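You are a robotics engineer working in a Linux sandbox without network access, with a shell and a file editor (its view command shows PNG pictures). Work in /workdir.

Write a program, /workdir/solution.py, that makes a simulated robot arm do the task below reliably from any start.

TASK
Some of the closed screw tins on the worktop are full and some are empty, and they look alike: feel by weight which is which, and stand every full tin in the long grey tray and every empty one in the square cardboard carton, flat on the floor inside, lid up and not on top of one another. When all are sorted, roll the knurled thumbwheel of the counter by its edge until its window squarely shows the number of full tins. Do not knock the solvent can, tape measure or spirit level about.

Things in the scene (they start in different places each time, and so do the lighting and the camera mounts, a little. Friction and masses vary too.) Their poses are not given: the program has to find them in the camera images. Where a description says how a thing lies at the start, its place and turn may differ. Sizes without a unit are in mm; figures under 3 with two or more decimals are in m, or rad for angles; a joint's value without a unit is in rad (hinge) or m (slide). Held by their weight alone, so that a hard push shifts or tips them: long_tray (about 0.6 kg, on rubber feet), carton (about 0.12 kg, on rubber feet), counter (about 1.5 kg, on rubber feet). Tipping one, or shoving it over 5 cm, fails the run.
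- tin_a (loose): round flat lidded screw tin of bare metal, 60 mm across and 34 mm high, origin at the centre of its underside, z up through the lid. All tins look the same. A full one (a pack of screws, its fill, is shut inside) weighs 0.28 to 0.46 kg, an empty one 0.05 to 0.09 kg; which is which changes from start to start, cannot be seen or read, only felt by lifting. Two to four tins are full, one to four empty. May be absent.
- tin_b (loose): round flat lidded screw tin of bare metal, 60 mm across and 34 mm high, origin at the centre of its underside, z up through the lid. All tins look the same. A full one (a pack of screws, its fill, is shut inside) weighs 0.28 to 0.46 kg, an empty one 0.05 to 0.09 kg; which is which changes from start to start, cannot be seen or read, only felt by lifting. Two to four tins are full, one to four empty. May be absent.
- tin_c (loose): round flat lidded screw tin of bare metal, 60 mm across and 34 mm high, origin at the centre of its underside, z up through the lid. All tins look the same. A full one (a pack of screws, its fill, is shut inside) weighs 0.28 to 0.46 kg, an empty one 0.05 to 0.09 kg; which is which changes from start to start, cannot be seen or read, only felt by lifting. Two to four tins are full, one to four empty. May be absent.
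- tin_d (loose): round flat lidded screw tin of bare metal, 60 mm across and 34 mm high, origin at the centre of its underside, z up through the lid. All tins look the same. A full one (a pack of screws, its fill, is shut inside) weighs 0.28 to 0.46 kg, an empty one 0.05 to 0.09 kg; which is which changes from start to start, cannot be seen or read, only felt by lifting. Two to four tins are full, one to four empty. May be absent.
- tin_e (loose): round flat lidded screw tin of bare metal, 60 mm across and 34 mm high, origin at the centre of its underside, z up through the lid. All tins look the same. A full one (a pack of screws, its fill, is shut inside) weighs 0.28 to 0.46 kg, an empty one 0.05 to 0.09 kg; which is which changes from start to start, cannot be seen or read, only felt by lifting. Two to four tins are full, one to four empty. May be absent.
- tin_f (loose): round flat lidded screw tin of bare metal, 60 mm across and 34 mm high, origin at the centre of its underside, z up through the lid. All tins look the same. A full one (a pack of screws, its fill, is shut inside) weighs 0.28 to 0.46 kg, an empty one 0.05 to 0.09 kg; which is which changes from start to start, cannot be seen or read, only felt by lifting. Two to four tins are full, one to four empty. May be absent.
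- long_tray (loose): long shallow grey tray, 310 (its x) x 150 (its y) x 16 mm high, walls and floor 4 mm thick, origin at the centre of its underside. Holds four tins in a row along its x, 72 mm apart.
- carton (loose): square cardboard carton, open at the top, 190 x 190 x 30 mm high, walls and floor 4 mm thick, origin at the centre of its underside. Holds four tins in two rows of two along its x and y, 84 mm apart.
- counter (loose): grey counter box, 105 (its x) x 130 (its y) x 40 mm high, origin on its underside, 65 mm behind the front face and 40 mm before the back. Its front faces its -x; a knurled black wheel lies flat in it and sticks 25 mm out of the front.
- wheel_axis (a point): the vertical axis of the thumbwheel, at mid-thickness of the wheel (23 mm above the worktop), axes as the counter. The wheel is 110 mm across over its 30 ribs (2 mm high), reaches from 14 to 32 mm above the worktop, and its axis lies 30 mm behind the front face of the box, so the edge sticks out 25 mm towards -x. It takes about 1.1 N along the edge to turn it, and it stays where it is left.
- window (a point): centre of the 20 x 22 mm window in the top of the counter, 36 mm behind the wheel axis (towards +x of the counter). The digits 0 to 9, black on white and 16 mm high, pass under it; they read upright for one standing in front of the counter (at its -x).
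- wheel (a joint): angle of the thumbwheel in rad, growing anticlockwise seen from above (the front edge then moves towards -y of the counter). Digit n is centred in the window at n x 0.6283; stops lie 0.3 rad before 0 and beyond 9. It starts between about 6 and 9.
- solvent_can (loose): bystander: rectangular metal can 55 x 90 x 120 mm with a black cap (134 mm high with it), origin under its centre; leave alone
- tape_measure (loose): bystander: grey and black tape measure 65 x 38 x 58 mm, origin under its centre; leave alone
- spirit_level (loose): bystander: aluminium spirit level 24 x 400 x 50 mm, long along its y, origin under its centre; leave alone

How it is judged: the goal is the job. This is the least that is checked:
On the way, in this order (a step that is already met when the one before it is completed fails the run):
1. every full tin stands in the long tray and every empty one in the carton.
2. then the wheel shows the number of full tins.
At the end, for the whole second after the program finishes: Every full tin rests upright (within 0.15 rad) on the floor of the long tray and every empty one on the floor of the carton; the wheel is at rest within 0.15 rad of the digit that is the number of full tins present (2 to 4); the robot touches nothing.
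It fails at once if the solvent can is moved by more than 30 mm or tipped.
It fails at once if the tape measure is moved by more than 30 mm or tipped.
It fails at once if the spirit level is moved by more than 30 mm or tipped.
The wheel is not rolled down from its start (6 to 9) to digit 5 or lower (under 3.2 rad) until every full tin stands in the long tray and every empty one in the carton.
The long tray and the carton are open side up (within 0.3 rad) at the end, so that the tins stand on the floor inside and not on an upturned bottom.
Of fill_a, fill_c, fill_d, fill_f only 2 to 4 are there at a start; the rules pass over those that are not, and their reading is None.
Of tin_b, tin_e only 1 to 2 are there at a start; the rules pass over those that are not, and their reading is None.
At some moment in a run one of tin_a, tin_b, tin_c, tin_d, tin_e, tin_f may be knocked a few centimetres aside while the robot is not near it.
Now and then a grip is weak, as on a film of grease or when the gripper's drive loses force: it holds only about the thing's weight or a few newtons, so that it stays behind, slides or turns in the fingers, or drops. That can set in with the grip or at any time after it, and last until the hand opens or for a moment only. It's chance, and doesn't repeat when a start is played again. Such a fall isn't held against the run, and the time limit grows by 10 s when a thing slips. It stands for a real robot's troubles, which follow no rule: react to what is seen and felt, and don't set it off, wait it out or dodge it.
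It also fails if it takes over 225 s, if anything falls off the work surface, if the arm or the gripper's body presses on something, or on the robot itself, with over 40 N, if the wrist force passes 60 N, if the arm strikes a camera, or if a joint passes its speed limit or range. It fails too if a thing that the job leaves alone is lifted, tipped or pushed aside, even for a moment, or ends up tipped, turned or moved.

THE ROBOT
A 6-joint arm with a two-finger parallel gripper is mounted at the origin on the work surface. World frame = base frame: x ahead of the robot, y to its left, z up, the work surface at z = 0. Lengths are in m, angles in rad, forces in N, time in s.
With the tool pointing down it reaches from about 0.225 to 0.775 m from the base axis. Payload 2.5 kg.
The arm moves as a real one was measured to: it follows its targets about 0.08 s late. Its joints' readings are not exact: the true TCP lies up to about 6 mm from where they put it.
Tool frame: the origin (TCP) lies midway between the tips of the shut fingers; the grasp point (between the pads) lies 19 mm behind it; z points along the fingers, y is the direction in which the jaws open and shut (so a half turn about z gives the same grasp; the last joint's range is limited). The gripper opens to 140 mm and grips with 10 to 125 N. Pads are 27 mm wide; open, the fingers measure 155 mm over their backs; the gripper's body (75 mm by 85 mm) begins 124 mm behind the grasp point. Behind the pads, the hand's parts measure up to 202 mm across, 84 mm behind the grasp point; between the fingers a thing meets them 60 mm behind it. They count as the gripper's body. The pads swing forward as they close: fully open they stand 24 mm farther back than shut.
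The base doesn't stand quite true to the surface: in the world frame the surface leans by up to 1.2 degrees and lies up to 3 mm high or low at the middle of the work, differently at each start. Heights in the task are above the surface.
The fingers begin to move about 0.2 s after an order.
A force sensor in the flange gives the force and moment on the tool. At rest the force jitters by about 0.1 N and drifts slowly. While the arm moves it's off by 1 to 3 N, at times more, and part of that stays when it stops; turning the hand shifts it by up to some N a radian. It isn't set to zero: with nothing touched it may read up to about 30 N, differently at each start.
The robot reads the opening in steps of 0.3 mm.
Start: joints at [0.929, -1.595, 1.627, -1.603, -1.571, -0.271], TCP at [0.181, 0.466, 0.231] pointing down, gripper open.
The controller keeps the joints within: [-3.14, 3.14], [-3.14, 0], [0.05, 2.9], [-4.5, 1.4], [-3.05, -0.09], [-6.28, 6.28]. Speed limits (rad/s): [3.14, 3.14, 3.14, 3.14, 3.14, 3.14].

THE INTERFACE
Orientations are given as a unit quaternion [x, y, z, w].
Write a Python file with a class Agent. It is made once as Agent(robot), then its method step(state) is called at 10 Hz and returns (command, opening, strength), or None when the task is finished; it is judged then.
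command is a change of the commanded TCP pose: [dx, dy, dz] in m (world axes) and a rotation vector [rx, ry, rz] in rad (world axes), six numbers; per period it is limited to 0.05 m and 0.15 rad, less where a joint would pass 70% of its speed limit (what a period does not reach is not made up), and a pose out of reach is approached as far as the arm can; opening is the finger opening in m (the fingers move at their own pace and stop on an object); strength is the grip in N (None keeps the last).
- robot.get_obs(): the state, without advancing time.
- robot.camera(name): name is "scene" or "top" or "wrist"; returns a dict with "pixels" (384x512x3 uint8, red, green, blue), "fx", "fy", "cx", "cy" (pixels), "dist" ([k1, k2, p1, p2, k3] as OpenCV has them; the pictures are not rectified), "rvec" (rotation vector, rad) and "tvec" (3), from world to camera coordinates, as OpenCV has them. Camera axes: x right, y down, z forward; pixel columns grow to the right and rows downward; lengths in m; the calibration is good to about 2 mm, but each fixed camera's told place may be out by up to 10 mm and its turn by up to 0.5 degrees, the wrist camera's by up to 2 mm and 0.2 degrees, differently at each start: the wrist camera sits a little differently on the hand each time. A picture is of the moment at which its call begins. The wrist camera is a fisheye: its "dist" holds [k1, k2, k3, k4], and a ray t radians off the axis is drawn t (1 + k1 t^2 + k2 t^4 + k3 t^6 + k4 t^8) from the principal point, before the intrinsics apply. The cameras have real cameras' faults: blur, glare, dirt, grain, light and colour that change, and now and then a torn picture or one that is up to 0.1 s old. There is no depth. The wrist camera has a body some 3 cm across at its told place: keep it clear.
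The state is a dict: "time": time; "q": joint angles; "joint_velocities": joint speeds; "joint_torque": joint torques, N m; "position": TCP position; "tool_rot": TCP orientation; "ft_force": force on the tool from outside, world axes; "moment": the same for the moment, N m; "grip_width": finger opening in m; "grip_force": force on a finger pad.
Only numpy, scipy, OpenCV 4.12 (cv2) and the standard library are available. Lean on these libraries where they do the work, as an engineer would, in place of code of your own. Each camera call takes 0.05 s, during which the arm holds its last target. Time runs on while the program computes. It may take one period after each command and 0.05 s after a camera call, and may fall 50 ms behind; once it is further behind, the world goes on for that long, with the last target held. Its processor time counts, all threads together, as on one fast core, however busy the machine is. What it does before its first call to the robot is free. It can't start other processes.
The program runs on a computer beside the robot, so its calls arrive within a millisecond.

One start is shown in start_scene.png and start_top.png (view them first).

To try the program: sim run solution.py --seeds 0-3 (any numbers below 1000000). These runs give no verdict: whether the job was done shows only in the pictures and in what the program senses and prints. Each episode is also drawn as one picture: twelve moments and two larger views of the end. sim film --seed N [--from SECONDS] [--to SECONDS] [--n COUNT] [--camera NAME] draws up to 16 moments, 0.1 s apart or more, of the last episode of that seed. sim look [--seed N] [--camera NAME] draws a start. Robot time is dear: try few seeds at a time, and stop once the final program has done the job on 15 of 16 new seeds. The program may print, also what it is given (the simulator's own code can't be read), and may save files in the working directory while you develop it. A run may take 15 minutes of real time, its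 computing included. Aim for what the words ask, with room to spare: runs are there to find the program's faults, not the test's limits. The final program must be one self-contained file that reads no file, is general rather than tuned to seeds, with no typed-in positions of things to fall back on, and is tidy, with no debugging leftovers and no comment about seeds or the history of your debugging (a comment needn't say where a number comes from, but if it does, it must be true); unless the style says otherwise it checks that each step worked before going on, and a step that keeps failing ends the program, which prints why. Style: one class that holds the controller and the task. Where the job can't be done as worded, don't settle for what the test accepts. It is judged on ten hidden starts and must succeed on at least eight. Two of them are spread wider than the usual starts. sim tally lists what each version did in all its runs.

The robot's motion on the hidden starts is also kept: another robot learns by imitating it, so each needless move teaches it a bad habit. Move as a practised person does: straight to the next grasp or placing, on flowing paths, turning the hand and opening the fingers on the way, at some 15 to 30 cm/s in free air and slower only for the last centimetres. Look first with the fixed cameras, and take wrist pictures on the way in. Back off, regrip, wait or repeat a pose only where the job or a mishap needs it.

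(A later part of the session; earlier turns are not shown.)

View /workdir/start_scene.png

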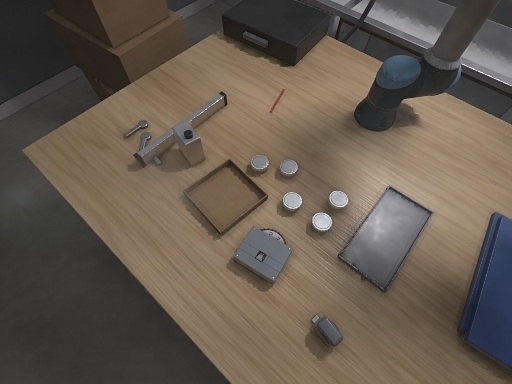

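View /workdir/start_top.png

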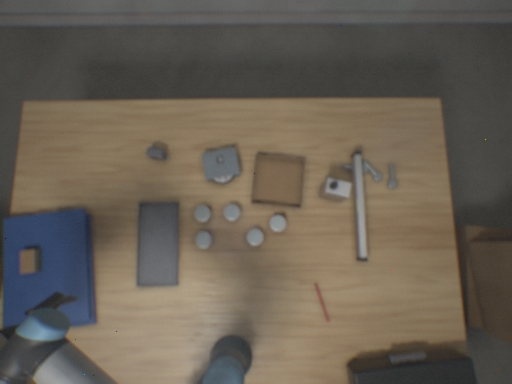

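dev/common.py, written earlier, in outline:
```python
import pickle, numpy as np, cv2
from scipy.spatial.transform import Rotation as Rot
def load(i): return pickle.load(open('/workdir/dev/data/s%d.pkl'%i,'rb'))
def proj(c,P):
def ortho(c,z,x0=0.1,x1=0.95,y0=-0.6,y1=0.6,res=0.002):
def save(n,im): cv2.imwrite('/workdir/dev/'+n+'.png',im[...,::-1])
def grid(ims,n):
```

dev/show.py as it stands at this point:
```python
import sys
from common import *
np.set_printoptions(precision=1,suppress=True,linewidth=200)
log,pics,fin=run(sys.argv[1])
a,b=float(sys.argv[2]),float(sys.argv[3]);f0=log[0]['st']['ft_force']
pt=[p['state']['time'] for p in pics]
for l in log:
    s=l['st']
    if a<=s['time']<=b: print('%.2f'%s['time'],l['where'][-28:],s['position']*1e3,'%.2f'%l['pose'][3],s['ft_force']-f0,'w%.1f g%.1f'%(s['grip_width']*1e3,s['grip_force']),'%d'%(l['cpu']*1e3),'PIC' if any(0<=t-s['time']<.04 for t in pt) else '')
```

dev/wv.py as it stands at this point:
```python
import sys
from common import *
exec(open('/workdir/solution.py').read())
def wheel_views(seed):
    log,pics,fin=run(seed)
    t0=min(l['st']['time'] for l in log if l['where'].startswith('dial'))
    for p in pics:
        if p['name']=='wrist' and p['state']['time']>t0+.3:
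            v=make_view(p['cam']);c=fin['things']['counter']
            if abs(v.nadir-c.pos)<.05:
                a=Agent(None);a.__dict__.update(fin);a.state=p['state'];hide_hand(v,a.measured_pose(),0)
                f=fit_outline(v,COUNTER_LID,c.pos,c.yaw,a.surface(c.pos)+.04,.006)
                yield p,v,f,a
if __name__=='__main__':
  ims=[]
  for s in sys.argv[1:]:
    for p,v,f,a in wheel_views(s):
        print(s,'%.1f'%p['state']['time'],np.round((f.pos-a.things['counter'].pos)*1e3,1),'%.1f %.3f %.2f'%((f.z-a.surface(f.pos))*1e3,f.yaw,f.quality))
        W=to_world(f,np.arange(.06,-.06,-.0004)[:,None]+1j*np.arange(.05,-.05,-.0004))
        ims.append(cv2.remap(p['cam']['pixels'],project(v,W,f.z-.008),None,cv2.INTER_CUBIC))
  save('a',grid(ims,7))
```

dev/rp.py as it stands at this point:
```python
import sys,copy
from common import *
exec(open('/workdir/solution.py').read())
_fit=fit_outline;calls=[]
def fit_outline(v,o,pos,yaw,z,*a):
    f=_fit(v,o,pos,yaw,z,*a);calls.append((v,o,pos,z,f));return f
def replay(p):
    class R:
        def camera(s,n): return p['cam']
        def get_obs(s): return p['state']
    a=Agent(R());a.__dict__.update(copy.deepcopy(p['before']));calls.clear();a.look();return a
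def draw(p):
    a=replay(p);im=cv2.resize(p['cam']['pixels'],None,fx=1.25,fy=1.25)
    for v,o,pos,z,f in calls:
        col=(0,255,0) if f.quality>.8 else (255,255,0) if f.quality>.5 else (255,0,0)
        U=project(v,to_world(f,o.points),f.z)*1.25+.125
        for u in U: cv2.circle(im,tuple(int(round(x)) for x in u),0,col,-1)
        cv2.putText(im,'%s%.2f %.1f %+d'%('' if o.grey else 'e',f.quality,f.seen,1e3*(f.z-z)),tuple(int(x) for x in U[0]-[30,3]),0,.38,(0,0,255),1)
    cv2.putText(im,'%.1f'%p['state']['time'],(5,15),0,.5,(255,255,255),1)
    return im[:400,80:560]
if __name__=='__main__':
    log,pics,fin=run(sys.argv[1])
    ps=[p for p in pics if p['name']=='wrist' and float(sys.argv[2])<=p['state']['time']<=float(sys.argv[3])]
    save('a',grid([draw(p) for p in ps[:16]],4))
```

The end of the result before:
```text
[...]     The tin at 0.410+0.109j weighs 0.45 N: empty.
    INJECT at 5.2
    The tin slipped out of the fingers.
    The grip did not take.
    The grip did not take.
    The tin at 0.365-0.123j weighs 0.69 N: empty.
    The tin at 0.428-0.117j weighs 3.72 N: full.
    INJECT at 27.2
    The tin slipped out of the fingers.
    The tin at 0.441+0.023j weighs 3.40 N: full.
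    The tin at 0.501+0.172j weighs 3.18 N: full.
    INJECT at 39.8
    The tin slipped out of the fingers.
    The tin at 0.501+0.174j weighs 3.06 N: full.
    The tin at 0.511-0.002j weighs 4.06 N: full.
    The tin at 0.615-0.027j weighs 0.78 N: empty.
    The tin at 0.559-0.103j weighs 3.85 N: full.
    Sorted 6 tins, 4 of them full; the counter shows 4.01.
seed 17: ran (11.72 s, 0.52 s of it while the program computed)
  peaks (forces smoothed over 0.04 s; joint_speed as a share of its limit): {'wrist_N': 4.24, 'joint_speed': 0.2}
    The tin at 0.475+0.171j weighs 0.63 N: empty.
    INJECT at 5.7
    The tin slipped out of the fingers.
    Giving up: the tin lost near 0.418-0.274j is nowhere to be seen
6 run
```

```bash
cd /workdir/dev; cat > raw.py <<'E'
import sys
from common import *
ims=[]
for a in sys.argv[1:]:
    s,t0,n=a.split(':');log,pics,fin=run(s)
    for p in [p for p in pics if p['name']=='wrist' and p['state']['time']>=float(t0)][:int(n)]:
        im=cv2.resize(p['cam']['pixels'][20:320,76:436],None,fx=4/3,fy=4/3,interpolation=cv2.INTER_CUBIC);cv2.putText(im,'%s %.1f'%(s,p['state']['time']),(5,18),0,.6,(0,0,255),2);ims.append(im)
save('a',grid(ims,4))
E
python3 raw.py 12:32.5:4 17:6:4 13:18.5:8; python3 show.py 15 60 70 | cut -c1-110 | head -70
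```

View /workdir/dev/a.png

```text
60.05 dial/roll/orbit [611.3  61.2  18.5] -0.29 [ 0.6 -2.3 -0. ] w0.0 g0.0 0 
60.15 dial/roll/orbit [612.6  66.3  18.5] -0.36 [ 1.1 -3.3  0.6] w0.0 g0.0 0 
60.25 dial/roll/orbit [614.3  71.2  18.5] -0.44 [ 0.6 -1.2  0.5] w0.0 g0.0 0 
60.35 dial/roll/orbit [616.4  75.9  18.5] -0.50 [ 0.  -1.7  0.7] w0.0 g0.0 0 
60.45 dial/roll/orbit [618.6  80.1  18.5] -0.55 [-1.  -3.   0.4] w0.0 g0.0 0 
60.55 dial/roll/orbit [620.6  83.4  18.5] -0.56 [ 0.5 -3.5  0.7] w0.0 g0.1 0 
60.65 dial [622.   85.2  18.4] -0.56 [-1.1 -2.6  1.2] w-0.0 g0.6 0 
60.75 dial/swing/orbit [622.5  85.9  18.4] -0.56 [-2.5 -2.9  1.7] w-0.0 g1.0 22 PIC
60.90 dial/swing/orbit [622.1  86.2  18.5] -0.56 [ 1.4 -3.2  0.6] w-0.0 g0.0 0 
61.00 dial/swing/orbit [619.6  87.9  18.5] -0.54 [ 0.9 -1.9  0.4] w-0.0 g0.0 0 
61.10 dial/swing/orbit [615.9  89.6  18.5] -0.47 [ 0.3 -2.   0.4] w-0.0 g0.0 0 
61.20 dial/swing/orbit [613.   88.1  18.5] -0.36 [ 0.4 -1.4  0.3] w-0.0 g0.0 0 
61.30 dial/swing/orbit [610.2  83.   18.5] -0.24 [ 0.1 -1.3  0. ] w-0.0 g0.0 0 
61.40 dial/swing/orbit [607.2  75.5  18.5] -0.11 [ 1.3 -2.1 -0.4] w-0.0 g0.0 0 
61.50 dial/swing/orbit [604.8  66.6  18.5] 0.01 [ 1.3 -1.   1.1] w-0.0 g0.0 0 
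61.60 dial/swing/orbit [603.5  57.2  18.6] 0.14 [ 2.1 -1.5  2.3] w-0.0 g0.0 0 
61.70 dial/swing/orbit [603.3  47.8  18.5] 0.26 [-0.1 -1.5 -0.2] w-0.0 g0.0 0 
61.80 dial/swing/orbit [604.3  38.5  18.5] 0.39 [ 0.  -0.9 -0. ] w-0.0 g0.0 0 
61.90 dial/swing/orbit [606.4  29.3  18.5] 0.52 [ 0.1  0.2 -0.7] w-0.0 g0.0 0 
62.00 dial/swing/orbit [609.7  20.5  18.5] 0.64 [-0.4  0.5 -0.1] w-0.0 g0.0 0 
62.10 dial/swing/orbit [614.1  12.2  18.5] 0.74 [-0.1  0.8  0.6] w-0.0 g0.0 0 
62.20 dial/swing/orbit [619.1   4.9  18.5] 0.81 [-0.9  0.2  1.1] w-0.0 g0.0 0 
62.30 dial/swing/orbit [623.8  -0.5  18.5] 0.84 [-0.2 -0.6  0.9] w-0.0 g0.0 0 
62.40 dial/swing/orbit [627.4  -3.   18.5] 0.84 [ 0.8 -1.4  0.1] w-0.0 g0.0 0 
62.50 dial/press_on_wheel/orbit [629.1  -3.2  18.5] 0.84 [-0.8  0.   0.5] w-0.0 g0.0 0 
62.60 dial/press_on_wheel/orbit [629.7  -2.8  18.5] 0.84 [-0.5 -0.8 -0. ] w-0.0 g0.0 0 
62.70 dial/roll/orbit [630.1  -2.3  18.5] 0.82 [-2.5 -2.8  1.2] w-0.0 g1.5 0 
62.80 dial/roll/orbit [630.   -2.1  18.5] 0.78 [-2.5 -4.7  2.3] w0.0 g2.7 0 
62.90 dial/roll/orbit [629.   -1.1  18.5] 0.72 [-1.3 -4.1  1.8] w0.0 g2.4 0 
63.00 dial/roll/orbit [626.6   1.4  18.5] 0.64 [-0.9 -3.2  0.9] w0.0 g1.8 0 
63.10 dial/roll/orbit [623.6   5.1  18.5] 0.56 [ 1.1 -2.   2. ] w0.0 g1.1 0 
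63.20 dial/roll/orbit [620.5   9.5  18.5] 0.49 [ 0.  -2.   0.7] w0.0 g0.6 0 
63.30 dial/roll/orbit [617.7  14.4  18.5] 0.41 [-0.6 -0.2  1. ] w0.0 g0.2 0 
63.40 dial/roll/orbit [615.3  19.4  18.5] 0.33 [ 1.4 -0.9  1.2] w0.0 g0.1 0 
63.50 dial/roll/orbit [613.3  24.5  18.5] 0.25 [ 2.  -1.8  1.1] w0.0 g0.0 0 
63.60 dial/roll/orbit [611.8  29.6  18.5] 0.18 [ 0.2 -2.4 -0. ] w0.0 g0.0 0 
63.70 dial/roll/orbit [610.7  34.9  18.5] 0.10 [ 1.5 -1.3 -0.1] w0.0 g0.0 0 
63.80 dial/roll/orbit [609.9  40.3  18.5] 0.02 [ 0.5 -1.2  1.9] w0.0 g0.0 0 
63.90 dial/roll/orbit [609.7  45.6  18.5] -0.05 [-0.5 -1.   1. ] w0.0 g0.0 0 
64.00 dial/roll/orbit [609.8  50.8  18.5] -0.13 [ 0.5 -3.1  1.5] w0.0 g0.0 0 
64.10 dial/roll/orbit [610.3  56.1  18.5] -0.21 [ 0.2 -1.6  2.1] w0.0 g0.0 0 
64.20 dial/roll/orbit [611.3  61.2  18.5] -0.29 [ 1.8 -2.5 -0.2] w0.0 g0.0 0 
64.30 dial/roll/orbit [612.6  66.3  18.5] -0.36 [ 0.1 -1.4  0.9] w0.0 g0.0 0 
64.40 dial/roll/orbit [614.3  71.2  18.5] -0.44 [ 0.8 -2.3  1.5] w0.0 g0.0 0 
64.50 dial/roll/orbit [616.4  75.9  18.5] -0.50 [-0.3 -2.8  0.2] w0.0 g0.0 0 
64.60 dial/roll/orbit [618.6  80.1  18.5] -0.55 [ 0.1 -3.3  0.4] w0.0 g0.0 0 
64.70 dial/roll/orbit [620.6  83.4  18.5] -0.56 [-0.5 -3.3  0.9] w0.0 g0.2 0 
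64.80 dial [622.   85.2  18.4] -0.56 [-0.6 -3.9  1. ] w-0.0 g0.6 0 
64.90 dial/swing/orbit [622.5  85.9  18.4] -0.56 [-1.9 -2.5  1.8] w-0.0 g1.0 25 PIC
65.05 dial/swing/orbit [622.1  86.3  18.5] -0.56 [ 0.5 -3.3  1.2] w-0.0 g0.0 0 
65.15 dial/swing/orbit [619.6  87.8  18.5] -0.54 [ 1.  -3.2  0.8] w-0.0 g0.0 0 
65.25 dial/swing/orbit [615.9  89.5  18.5] -0.47 [-0.3 -2.   1.4] w-0.0 g0.0 0 
65.35 dial/swing/orbit [613.   88.1  18.5] -0.36 [ 1.8 -2.3  0.2] w-0.0 g0.0 0 
65.45 dial/swing/orbit [610.2  83.   18.5] -0.24 [ 1.1 -2.   0.3] w-0.0 g0.0 0 
65.55 dial/swing/orbit [607.2  75.5  18.5] -0.11 [-1.6 -1.6  1.1] w-0.0 g0.0 0 
65.65 dial/swing/orbit [604.8  66.6  18.5] 0.01 [ 0.5 -2.   0.3] w-0.0 g0.0 0 
65.75 dial/swing/orbit [603.5  57.3  18.6] 0.14 [ 1.2 -0.4  1.5] w-0.0 g0.0 0 
65.85 dial/swing/orbit [603.3  47.8  18.5] 0.26 [ 0.  -0.9  0.1] w-0.0 g0.0 0 
65.95 dial/swing/orbit [604.2  38.4  18.5] 0.39 [-0.7 -0.9  1.3] w-0.0 g0.0 0 
66.05 dial/swing/orbit [606.4  29.3  18.5] 0.52 [ 1.5 -1.8  0.9] w-0.0 g0.0 0 
66.15 dial/swing/orbit [609.7  20.5  18.5] 0.64 [-0.1  0.2  0.5] w-0.0 g0.0 0 
66.25 dial/swing/orbit [614.1  12.2  18.5] 0.74 [ 0.4 -1.   0.5] w-0.0 g0.0 0 
66.35 dial/swing/orbit [619.1   4.9  18.5] 0.81 [1.5 0.8 0.9] w-0.0 g0.0 0 
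66.45 dial/swing/orbit [623.8  -0.4  18.5] 0.84 [-0.6  0.1 -1. ] w-0.0 g0.0 0 
66.55 dial/swing/orbit [627.3  -3.   18.5] 0.84 [ 0.4 -0.1 -0.9] w-0.0 g0.0 0 
66.65 dial/press_on_wheel/orbit [629.1  -3.2  18.5] 0.84 [-0.2 -1.   0.7] w-0.0 g0.0 0 
66.75 dial/press_on_wheel/orbit [629.7  -2.8  18.5] 0.84 [-0.3 -0.3  0.1] w-0.0 g0.0 0 
66.85 dial/roll/orbit [630.1  -2.3  18.5] 0.82 [-2.1 -2.3  1.4] w-0.0 g1.5 0 
66.95 dial/roll/orbit [630.   -2.1  18.4] 0.78 [-2.1 -4.9  2.4] w0.0 g2.7 0 
67.05 dial/roll/orbit [629.   -1.   18.5] 0.72 [-2.9 -5.   1.8] w0.0 g2.4 0
```

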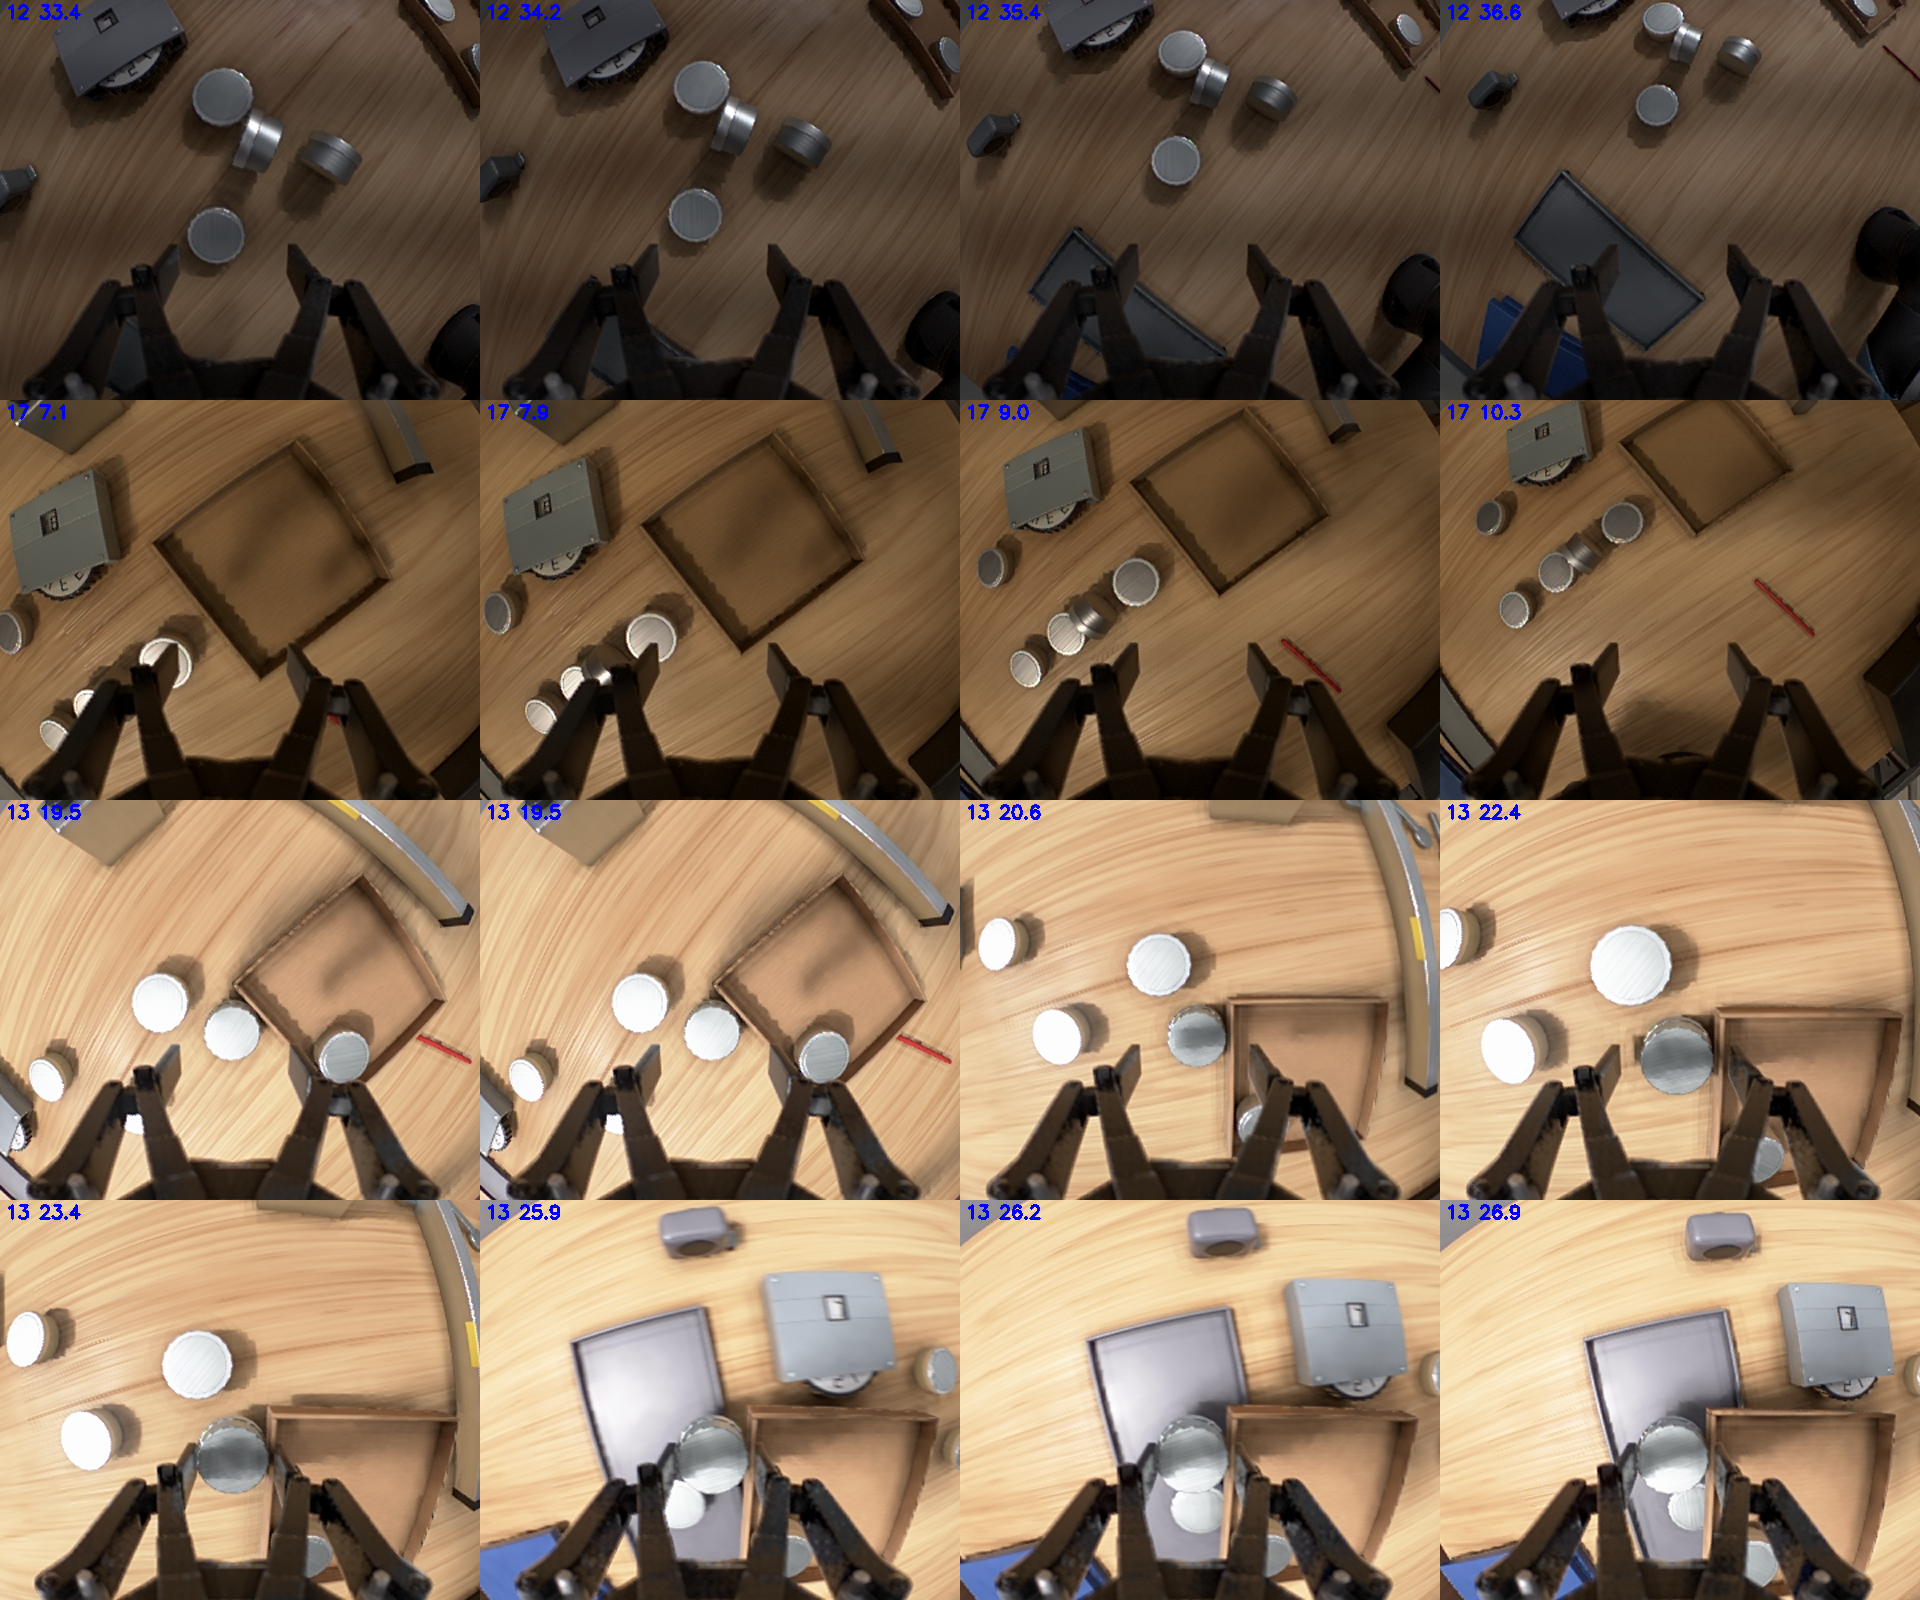

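```bash
cd /workdir/dev; cat > wc.py <<'E'
from wv import *
for s in sys.argv[1:]:
    log,pics,fin=run(s);c=fin['things']['counter'];out=[]
    for p,v,f,a in list(wheel_views(s))[:9]:
        d=to_local(c,f.pos)*1e3;sc=read_wheel(v,c,a.surface(c.pos));k=sc.argmax()
        out.append('%+.1f,%+.1f q%.2f %.2f(%.2f/%.2f)'%(d.real,d.imag,f.quality,WHEEL_ANGLES[k]/DIGIT_STEP,sc[k],sc[abs(WHEEL_ANGLES-WHEEL_ANGLES[k])>.15].max()))
    print(s,' | '.join(out))
    print('   ',' '.join('%.0f'%(3*l['st']['grip_force']) if 'roll/' in l['where'] else '.' if 'press' in l['where'] else '' for l in log if l['where'].startswith('dial/') and ('roll/' in l['where'] or 'press' in l['where']))[:200])
E
python3 wc.py 2 3 4 5 6 7 9 10 14 15 16; python3 rp.py 15 48 58
```

View /workdir/dev/a.png

```text
2 +0.1,-0.8 q1.00 6.51(0.82/0.73) | -0.7,-1.3 q1.00 6.51(0.83/0.76) | -1.1,-1.1 q1.00 6.49(0.83/0.73) | +0.4,+1.9 q1.00 3.34(0.89/0.88) | +0.4,+1.9 q1.00 4.33(0.89/0.88) | +0.1,+1.8 q1.00 4.01(0.86/0.80) | +0.0,+1.9 q1.00 4.01(0.87/0.79)
    . . . . . . . . 3 8 8 7 6 6 6 5 6 6 6 7 6 6 8 7 7 7 7 7 7 . . . 5 11 11 9 8 7
3 -4.3,-2.5 q1.00 6.65(0.66/0.53) | -3.5,-2.0 q1.00 6.64(0.72/0.62) | -3.1,-1.9 q1.00 6.64(0.80/0.57) | -1.3,-0.7 q1.00 4.42(0.87/0.84) | -1.4,-0.8 q1.00 3.99(0.83/0.81) | -1.5,-0.6 q1.00 3.99(0.84/0.77)
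    . . . . 6 10 9 8 6 5 4 4 4 4 4 4 4 4 4 4 3 3 3 3 4 . . . . 5 10 10 8 5 4 4
4 -0.4,+0.3 q1.00 7.29(0.87/0.75) | -0.3,-0.3 q1.00 7.27(0.90/0.78) | -0.3,-0.3 q1.00 7.27(0.94/0.81) | +1.9,+0.2 q1.00 5.09(0.90/0.72) | +1.8,+0.3 q1.00 2.90(0.92/0.85) | +1.7,+0.3 q1.00 2.04(0.92/0.73) | +1.5,+0.5 q1.00 2.04(0.94/0.75)
    . . . . . . . 4 9 9 7 5 4 4 4 4 5 5 5 5 5 5 5 5 5 6 6 6 . . 6 11 9 7 5 4 4 4 5 5 5 5 5 5 5 5 5 5 6 6 5 . . . 3 9 10 8 6 5 5 5 5 5 5
5 -0.7,-0.1 q1.00 7.26(0.76/0.69) | -1.0,+0.2 q1.00 7.24(0.93/0.81) | +0.6,-0.1 q1.00 5.03(0.92/0.79) | +0.6,-0.1 q1.00 3.99(0.90/0.82) | +0.5,-0.0 q1.00 3.99(0.92/0.83)
    . . . . . . 4 9 9 8 8 7 6 6 6 5 5 6 6 6 5 5 6 7 7 6 5 . . . 10 15 11 7 6 6 6 6 6 5 6 6
6 -3.9,-0.4 q1.00 7.43(0.84/0.77) | -3.8,-1.1 q1.00 7.43(0.90/0.80) | -3.8,-1.0 q1.00 7.43(0.90/0.80) | -2.1,-0.1 q1.00 5.30(0.94/0.75) | -2.5,-0.1 q1.00 4.11(0.93/0.81) | -2.2,-0.1 q1.00 3.99(0.92/0.80) | -2.3,-0.1 q1.00 3.99(0.92/0.81)
    . . . . 5 8 8 8 8 7 7 7 6 6 6 6 5 4 4 3 2 2 3 3 4 . . 6 9 8 7 7 7 6 6 5 5 5 4 1 1 5 5 6
7 -1.0,-0.2 q1.00 7.32(0.65/0.58) | -0.4,-0.4 q1.00 7.31(0.73/0.64) | -0.5,-0.4 q1.00 7.31(0.80/0.69) | +2.2,+1.1 q1.00 5.14(0.75/0.61) | +2.1,+1.2 q1.00 2.96(0.72/0.64) | +1.5,+1.3 q1.00 2.04(0.70/0.59) | +1.5,+1.3 q1.00 2.04(0.73/0.63)
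    . . . . . . . 3 8 8 7 6 5 4 4 4 5 5 5 5 5 6 6 6 6 6 6 6 . . 5 9 8 7 6 5 4 4 4 5 5 5 4 4 6 7 7 5 5 6 6 . . . . 10 14 11 7 5 5 6 6 6 6 5
9 -2.8,-1.7 q1.00 6.27(0.82/0.71) | -2.6,-1.4 q1.00 6.25(0.92/0.76) | -2.9,-1.5 q1.00 6.24(0.93/0.77) | -2.2,-0.2 q1.00 3.95(0.94/0.83) | -2.2,-0.2 q1.00 3.99(0.95/0.84) | -2.3,-0.1 q1.00 3.99(0.95/0.84)
    . . . . 4 9 9 8 7 7 6 6 6 6 5 5 5 5 4 4 4 4 4 4 4 5 4 5
10 +1.3,+0.2 q1.00 7.15(0.82/0.71) | +0.0,-0.7 q1.00 7.13(0.90/0.75) | -0.5,-1.0 q1.00 7.13(0.95/0.80) | +3.0,+1.6 q1.00 5.28(0.93/0.74) | +2.1,+2.0 q0.98 4.06(0.89/0.79) | +2.1,+2.0 q0.98 4.01(0.88/0.79) | +2.1,+2.0 q1.00 3.99(0.90/0.80)
    . . . . . . . . 7 12 9 6 3 1 1 2 4 5 5 5 5 5 5 5 5 6 6 6 6 . . . 5 10 10 7 5 4 4 5 5 5 5 5 5 5 6 6 6
14 -2.4,-1.6 q1.00 6.78(0.67/0.59) | -1.8,-1.8 q1.00 6.76(0.88/0.74) | -1.4,-2.0 q1.00 6.76(0.86/0.72) | -0.1,+0.3 q1.00 4.57(0.87/0.81) | -0.2,+0.2 q1.00 2.39(0.85/0.73) | -0.3,+0.1 q1.00 2.01(0.79/0.64) | -0.4,+0.3 q1.00 2.01(0.81/0.64)
    . . . . . . 4 9 8 6 5 3 3 3 3 3 3 4 4 4 5 5 5 5 5 5 5 . . 4 9 8 6 5 3 3 3 3 3 3 4 4 4 5 5 5 5 5 5 5 . . . . . 9 14 11 8 6 5
15 -2.0,-2.0 q0.98 8.09(0.80/0.71) | -2.7,-2.6 q1.00 8.09(0.88/0.78) | -3.0,-2.5 q1.00 8.10(0.88/0.77) | +1.5,-1.4 q1.00 7.75(0.90/0.86) | +1.5,-1.4 q1.00 7.75(0.90/0.85) | +1.4,-1.5 q1.00 7.42(0.91/0.79) | +1.5,-1.4 q1.00 7.07(0.83/0.66) | +1.5,-1.4 q1.00 6.75(0.91/0.77) | +1.5,-1.4 q1.00 6.40(0.88/0.68)
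    . . . 4 7 7 5 3 2 0 0 0 0 0 0 0 0 0 0 0 0 0 0 0 . . 5 8 7 5 3 2 0 0 0 0 0 0 0 0 0 0 0 0 0 0 0 . . 5 8 7 5 3 2 0 0 0 0 0 0 0 0 0 0 0 0 0 0 0 . . 4 8 7 5 3 2 0 0 0 0 0 0 0 0 0 0 0 0 0 0 0 . . 4 8 7 5 3 
16 -1.1,-2.4 q1.00 6.45(0.85/0.68) | -2.1,-3.4 q1.00 6.45(0.90/0.70) | -2.3,-3.4 q1.00 6.45(0.92/0.73) | -0.4,-0.8 q1.00 5.14(0.90/0.71) | -0.7,-0.8 q1.00 4.55(0.93/0.87) | -0.7,-0.8 q1.00 4.55(0.94/0.87) | -0.6,-0.8 q1.00 4.11(0.90/0.78) | -0.7,-0.8 q1.00 4.01(0.88/0.78) | -0.7,-0.8 q1.00 4.01(0.89/0.79)
    . . . . . 8 12 9 5 3 1 2 2 1 2 3 2 2 1 3 3 3 3 3 3 3 . . . . 8 13 10 5 2 2 2 2 2 2 3 3 . . . . . 2 9 9 7 5 2 2 3 4 5 6
```

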